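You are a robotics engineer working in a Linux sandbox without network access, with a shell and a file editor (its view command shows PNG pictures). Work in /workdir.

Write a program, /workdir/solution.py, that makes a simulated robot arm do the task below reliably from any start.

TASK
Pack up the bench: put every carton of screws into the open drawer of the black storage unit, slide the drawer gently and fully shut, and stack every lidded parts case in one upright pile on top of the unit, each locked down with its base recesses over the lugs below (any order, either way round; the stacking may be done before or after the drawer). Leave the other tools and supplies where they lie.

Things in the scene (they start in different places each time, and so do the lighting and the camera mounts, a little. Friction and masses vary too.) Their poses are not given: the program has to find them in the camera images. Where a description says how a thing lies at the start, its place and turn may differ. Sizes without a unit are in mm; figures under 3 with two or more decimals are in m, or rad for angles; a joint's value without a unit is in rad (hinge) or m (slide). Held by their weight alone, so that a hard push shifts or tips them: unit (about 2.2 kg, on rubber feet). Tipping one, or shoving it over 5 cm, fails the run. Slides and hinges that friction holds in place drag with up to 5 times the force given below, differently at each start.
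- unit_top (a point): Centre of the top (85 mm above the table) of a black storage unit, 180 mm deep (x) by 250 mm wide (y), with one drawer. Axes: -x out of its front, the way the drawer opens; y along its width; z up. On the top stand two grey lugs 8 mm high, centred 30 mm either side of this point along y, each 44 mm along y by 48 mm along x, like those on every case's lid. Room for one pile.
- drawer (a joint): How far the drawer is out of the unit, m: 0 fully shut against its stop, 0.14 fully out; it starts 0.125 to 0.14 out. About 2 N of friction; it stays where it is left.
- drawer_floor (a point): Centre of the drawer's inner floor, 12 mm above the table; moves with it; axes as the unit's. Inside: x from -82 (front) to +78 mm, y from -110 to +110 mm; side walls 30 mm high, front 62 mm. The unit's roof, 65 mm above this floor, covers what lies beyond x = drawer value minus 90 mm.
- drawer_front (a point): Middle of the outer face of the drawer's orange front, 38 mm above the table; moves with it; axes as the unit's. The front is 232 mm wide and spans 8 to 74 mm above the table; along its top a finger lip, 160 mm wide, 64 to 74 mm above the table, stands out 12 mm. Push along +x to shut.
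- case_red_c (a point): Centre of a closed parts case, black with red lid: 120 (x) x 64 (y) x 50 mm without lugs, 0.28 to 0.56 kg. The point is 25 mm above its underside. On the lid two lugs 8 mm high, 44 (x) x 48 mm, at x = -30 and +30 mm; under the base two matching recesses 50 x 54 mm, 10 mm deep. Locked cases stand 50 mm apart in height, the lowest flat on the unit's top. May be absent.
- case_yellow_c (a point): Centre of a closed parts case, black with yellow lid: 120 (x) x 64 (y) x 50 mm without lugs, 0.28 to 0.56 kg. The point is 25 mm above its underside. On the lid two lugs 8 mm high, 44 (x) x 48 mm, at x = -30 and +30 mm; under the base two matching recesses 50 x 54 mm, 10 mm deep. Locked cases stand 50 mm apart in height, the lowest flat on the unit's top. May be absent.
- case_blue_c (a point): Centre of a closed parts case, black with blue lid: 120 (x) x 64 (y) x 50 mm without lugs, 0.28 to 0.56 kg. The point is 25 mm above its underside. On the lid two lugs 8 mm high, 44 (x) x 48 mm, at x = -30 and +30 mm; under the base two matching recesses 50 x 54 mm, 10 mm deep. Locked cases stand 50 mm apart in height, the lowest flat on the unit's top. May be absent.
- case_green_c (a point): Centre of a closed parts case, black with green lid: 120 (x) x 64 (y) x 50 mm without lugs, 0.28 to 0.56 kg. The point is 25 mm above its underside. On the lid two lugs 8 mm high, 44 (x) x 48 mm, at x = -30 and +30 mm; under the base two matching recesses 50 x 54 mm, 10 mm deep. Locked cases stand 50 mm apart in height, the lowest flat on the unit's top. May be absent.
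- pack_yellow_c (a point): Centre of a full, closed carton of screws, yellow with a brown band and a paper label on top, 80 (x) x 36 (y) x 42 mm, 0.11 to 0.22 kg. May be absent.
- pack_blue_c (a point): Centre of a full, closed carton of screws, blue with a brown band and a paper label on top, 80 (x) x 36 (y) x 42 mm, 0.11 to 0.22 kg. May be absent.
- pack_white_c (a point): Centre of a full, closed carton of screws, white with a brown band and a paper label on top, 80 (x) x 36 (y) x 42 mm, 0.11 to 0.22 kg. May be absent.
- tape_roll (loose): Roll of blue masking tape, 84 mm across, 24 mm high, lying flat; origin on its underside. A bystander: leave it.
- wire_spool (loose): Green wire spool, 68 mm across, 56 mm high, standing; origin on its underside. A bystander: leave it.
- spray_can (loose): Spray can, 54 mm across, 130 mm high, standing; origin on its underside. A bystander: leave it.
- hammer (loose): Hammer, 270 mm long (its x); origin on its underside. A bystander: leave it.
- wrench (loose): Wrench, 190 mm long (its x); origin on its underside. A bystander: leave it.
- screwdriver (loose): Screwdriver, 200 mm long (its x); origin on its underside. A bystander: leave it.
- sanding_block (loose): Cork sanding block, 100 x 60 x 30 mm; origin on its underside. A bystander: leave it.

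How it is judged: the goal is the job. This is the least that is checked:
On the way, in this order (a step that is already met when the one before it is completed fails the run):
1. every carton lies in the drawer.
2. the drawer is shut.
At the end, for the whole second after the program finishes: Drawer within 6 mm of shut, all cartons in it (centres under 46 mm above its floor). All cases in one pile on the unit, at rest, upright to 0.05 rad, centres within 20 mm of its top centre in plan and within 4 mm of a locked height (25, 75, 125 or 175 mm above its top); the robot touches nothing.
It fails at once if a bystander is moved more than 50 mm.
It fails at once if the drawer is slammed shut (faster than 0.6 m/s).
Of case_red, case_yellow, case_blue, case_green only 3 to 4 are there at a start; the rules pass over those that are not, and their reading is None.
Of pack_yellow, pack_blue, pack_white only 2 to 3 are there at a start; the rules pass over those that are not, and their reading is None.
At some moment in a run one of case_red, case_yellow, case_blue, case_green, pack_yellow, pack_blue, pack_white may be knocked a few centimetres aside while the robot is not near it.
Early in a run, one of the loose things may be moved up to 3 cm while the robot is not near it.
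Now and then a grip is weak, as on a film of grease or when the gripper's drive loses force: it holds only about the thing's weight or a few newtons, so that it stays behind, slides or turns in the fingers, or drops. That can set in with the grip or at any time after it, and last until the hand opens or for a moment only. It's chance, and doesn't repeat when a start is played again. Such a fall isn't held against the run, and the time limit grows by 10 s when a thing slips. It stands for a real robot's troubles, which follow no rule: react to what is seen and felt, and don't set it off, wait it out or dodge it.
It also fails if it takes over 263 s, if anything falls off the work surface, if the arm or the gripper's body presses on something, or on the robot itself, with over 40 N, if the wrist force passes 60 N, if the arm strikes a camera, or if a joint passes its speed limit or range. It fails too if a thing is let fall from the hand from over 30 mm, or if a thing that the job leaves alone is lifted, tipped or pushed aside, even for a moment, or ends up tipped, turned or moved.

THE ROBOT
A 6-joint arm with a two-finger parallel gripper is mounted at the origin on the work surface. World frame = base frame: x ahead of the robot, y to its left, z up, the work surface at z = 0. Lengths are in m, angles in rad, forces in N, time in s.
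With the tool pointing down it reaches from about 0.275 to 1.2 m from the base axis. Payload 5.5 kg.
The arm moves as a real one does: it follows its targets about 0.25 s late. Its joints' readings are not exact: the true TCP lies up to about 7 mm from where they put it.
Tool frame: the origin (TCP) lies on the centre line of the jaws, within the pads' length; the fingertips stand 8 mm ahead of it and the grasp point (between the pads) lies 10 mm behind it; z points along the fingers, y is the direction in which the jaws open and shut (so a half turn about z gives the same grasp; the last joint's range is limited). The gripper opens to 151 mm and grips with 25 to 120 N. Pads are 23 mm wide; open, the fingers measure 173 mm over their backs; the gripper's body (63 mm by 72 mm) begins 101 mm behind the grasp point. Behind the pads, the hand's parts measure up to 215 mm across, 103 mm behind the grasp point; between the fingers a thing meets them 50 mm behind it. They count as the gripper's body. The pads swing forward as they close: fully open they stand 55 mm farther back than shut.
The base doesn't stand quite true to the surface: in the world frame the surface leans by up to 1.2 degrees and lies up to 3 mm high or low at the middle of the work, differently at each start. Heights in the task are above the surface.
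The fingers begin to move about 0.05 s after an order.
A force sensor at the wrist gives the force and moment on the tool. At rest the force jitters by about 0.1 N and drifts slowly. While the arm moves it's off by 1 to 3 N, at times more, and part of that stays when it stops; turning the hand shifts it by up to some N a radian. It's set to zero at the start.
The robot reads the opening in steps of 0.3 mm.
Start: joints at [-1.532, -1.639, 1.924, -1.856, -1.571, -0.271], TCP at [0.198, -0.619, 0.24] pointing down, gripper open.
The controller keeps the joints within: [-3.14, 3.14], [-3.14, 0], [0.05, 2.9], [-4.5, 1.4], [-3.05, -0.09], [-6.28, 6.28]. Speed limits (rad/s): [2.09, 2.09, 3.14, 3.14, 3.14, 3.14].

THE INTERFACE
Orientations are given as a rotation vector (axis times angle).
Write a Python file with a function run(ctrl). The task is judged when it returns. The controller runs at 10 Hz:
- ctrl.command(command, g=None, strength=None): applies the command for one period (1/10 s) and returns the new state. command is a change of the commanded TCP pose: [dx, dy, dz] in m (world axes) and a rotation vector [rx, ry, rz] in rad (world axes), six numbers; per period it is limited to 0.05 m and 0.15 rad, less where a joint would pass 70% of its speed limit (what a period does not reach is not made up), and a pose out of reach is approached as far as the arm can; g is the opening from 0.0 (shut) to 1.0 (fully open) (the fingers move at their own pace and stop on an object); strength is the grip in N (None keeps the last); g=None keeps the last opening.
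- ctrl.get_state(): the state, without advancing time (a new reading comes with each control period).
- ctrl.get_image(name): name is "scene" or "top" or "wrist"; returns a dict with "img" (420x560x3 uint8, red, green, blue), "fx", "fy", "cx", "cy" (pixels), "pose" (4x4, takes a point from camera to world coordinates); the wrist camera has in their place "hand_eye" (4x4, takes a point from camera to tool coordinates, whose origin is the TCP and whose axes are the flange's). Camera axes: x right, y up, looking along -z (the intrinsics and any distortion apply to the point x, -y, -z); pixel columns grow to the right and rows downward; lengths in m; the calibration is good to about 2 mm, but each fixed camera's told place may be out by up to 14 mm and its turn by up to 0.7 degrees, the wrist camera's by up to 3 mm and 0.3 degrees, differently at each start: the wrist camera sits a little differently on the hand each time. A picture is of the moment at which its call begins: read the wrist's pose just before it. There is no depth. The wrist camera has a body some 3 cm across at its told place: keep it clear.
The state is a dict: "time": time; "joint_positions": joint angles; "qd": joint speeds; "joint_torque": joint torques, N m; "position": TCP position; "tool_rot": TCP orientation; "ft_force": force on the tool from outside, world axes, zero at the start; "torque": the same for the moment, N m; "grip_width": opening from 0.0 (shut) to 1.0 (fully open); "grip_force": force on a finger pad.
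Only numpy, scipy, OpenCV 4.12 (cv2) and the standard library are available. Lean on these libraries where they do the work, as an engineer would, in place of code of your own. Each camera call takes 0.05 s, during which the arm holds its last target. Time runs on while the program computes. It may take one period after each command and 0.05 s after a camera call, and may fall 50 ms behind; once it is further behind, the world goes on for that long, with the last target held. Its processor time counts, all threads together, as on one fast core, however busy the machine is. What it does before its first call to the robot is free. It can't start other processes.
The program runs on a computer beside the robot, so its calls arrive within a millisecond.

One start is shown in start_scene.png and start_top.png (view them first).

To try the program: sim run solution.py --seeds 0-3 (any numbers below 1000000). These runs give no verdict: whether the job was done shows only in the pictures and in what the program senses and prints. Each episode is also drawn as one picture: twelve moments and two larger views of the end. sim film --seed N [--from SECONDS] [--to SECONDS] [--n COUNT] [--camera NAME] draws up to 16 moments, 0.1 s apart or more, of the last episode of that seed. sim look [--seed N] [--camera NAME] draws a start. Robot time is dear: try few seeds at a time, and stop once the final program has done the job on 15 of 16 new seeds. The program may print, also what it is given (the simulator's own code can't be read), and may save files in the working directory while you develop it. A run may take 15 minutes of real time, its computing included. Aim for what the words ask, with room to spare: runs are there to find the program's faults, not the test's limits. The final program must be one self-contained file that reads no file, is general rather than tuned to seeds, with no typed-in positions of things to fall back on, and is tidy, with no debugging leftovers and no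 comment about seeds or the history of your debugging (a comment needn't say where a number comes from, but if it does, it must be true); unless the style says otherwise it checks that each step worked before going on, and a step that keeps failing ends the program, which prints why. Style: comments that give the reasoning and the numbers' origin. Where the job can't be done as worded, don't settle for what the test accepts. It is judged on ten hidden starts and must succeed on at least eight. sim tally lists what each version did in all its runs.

View /workdir/start_scene.png

View /workdir/start_top.png

```bash
cd /workdir; ls -la; sim --help; sim run --help; sim look --help; sim film --help; nproc; python3 -V
```

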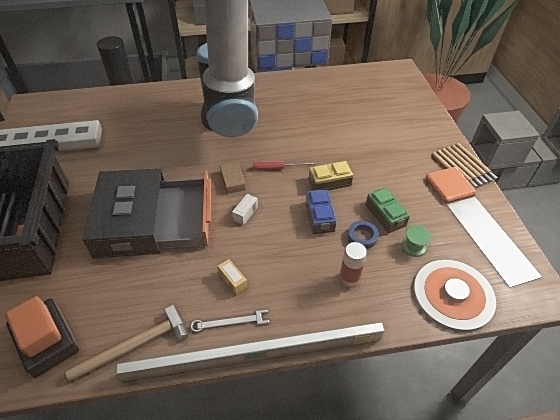

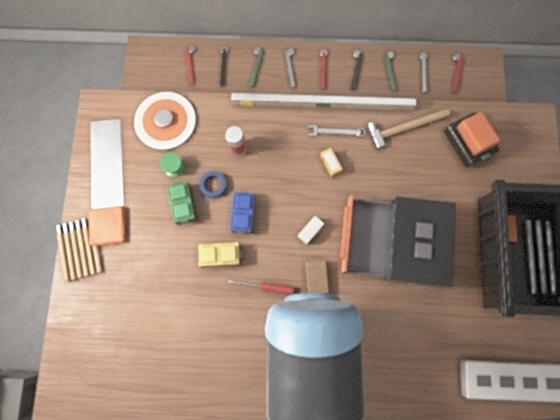

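```text
total 708
drwxr-xr-x  3 agent agent   4096 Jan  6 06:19 .
drwxr-xr-x 23 root  root    4096 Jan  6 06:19 ..
drwxr-xr-x  2 agent agent   4096 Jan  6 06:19 pics
-rw-r--r--  1 agent agent 366757 Jan  1  1970 start_scene.png
-rw-r--r--  1 agent agent 339995 Jan  1  1970 start_top.png
usage: sim [-h] {run,look,film,tally} ...

positional arguments:
  {run,look,film,tally}

options:
  -h, --help            show this help message and exit
usage: sim run [-h] [--seeds SEEDS] [--film] program

positional arguments:
  program

options:
  -h, --help     show this help message and exit
  --seeds SEEDS
  --film
usage: sim look [-h] [--seed SEED] [--camera CAMERA]

options:
  -h, --help       show this help message and exit
  --seed SEED
  --camera CAMERA
usage: sim film [-h] [--seed SEED] [--from START] [--to STOP] [--n N]
                [--camera CAMERA]

options:
  -h, --help       show this help message and exit
  --seed SEED
  --from START
  --to STOP
  --n N
  --camera CAMERA
4
Python 3.13.15
```

```bash
cd /workdir; for s in 1 2 3 4 5 6 7 8; do sim look --seed $s --camera top; sim look --seed $s --camera scene; done; sim look --seed 1 --camera wrist; ls pics; python3 -c "import matplotlib" ; pip list 2>/dev/null
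```

```text
picture: /workdir/pics/look_1.png
picture: /workdir/pics/look_2.png
picture: /workdir/pics/look_3.png
picture: /workdir/pics/look_4.png
picture: /workdir/pics/look_5.png
picture: /workdir/pics/look_6.png
picture: /workdir/pics/look_7.png
picture: /workdir/pics/look_8.png
picture: /workdir/pics/look_9.png
picture: /workdir/pics/look_10.png
picture: /workdir/pics/look_11.png
picture: /workdir/pics/look_12.png
picture: /workdir/pics/look_13.png
picture: /workdir/pics/look_14.png
picture: /workdir/pics/look_15.png
picture: /workdir/pics/look_16.png
picture: /workdir/pics/look_17.png
look_1.png
look_10.png
look_11.png
look_12.png
look_13.png
look_14.png
look_15.png
look_16.png
look_17.png
look_2.png
look_3.png
look_4.png
look_5.png
look_6.png
look_7.png
look_8.png
look_9.png
Traceback (most recent call last):
  File "<string>", line 1, in <module>
    import matplotlib
ModuleNotFoundError: No module named 'matplotlib'
```

```bash
cd /workdir; python3 -c "
import cv2,numpy as np
L=[cv2.imread(f'pics/look_{i}.png') for i in range(1,18)]
print(L[0].shape)
for n,o in (('t',0),('s',1)):
  A=L[o:16:2]+[L[16]]
  cv2.imwrite(f'm_{n}.png',np.vstack([np.hstack(A[i*3:i*3+3]) for i in range(3)]))
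"
```

View /workdir/m_t.png

View /workdir/m_s.png

```text
(420, 560, 3)
```

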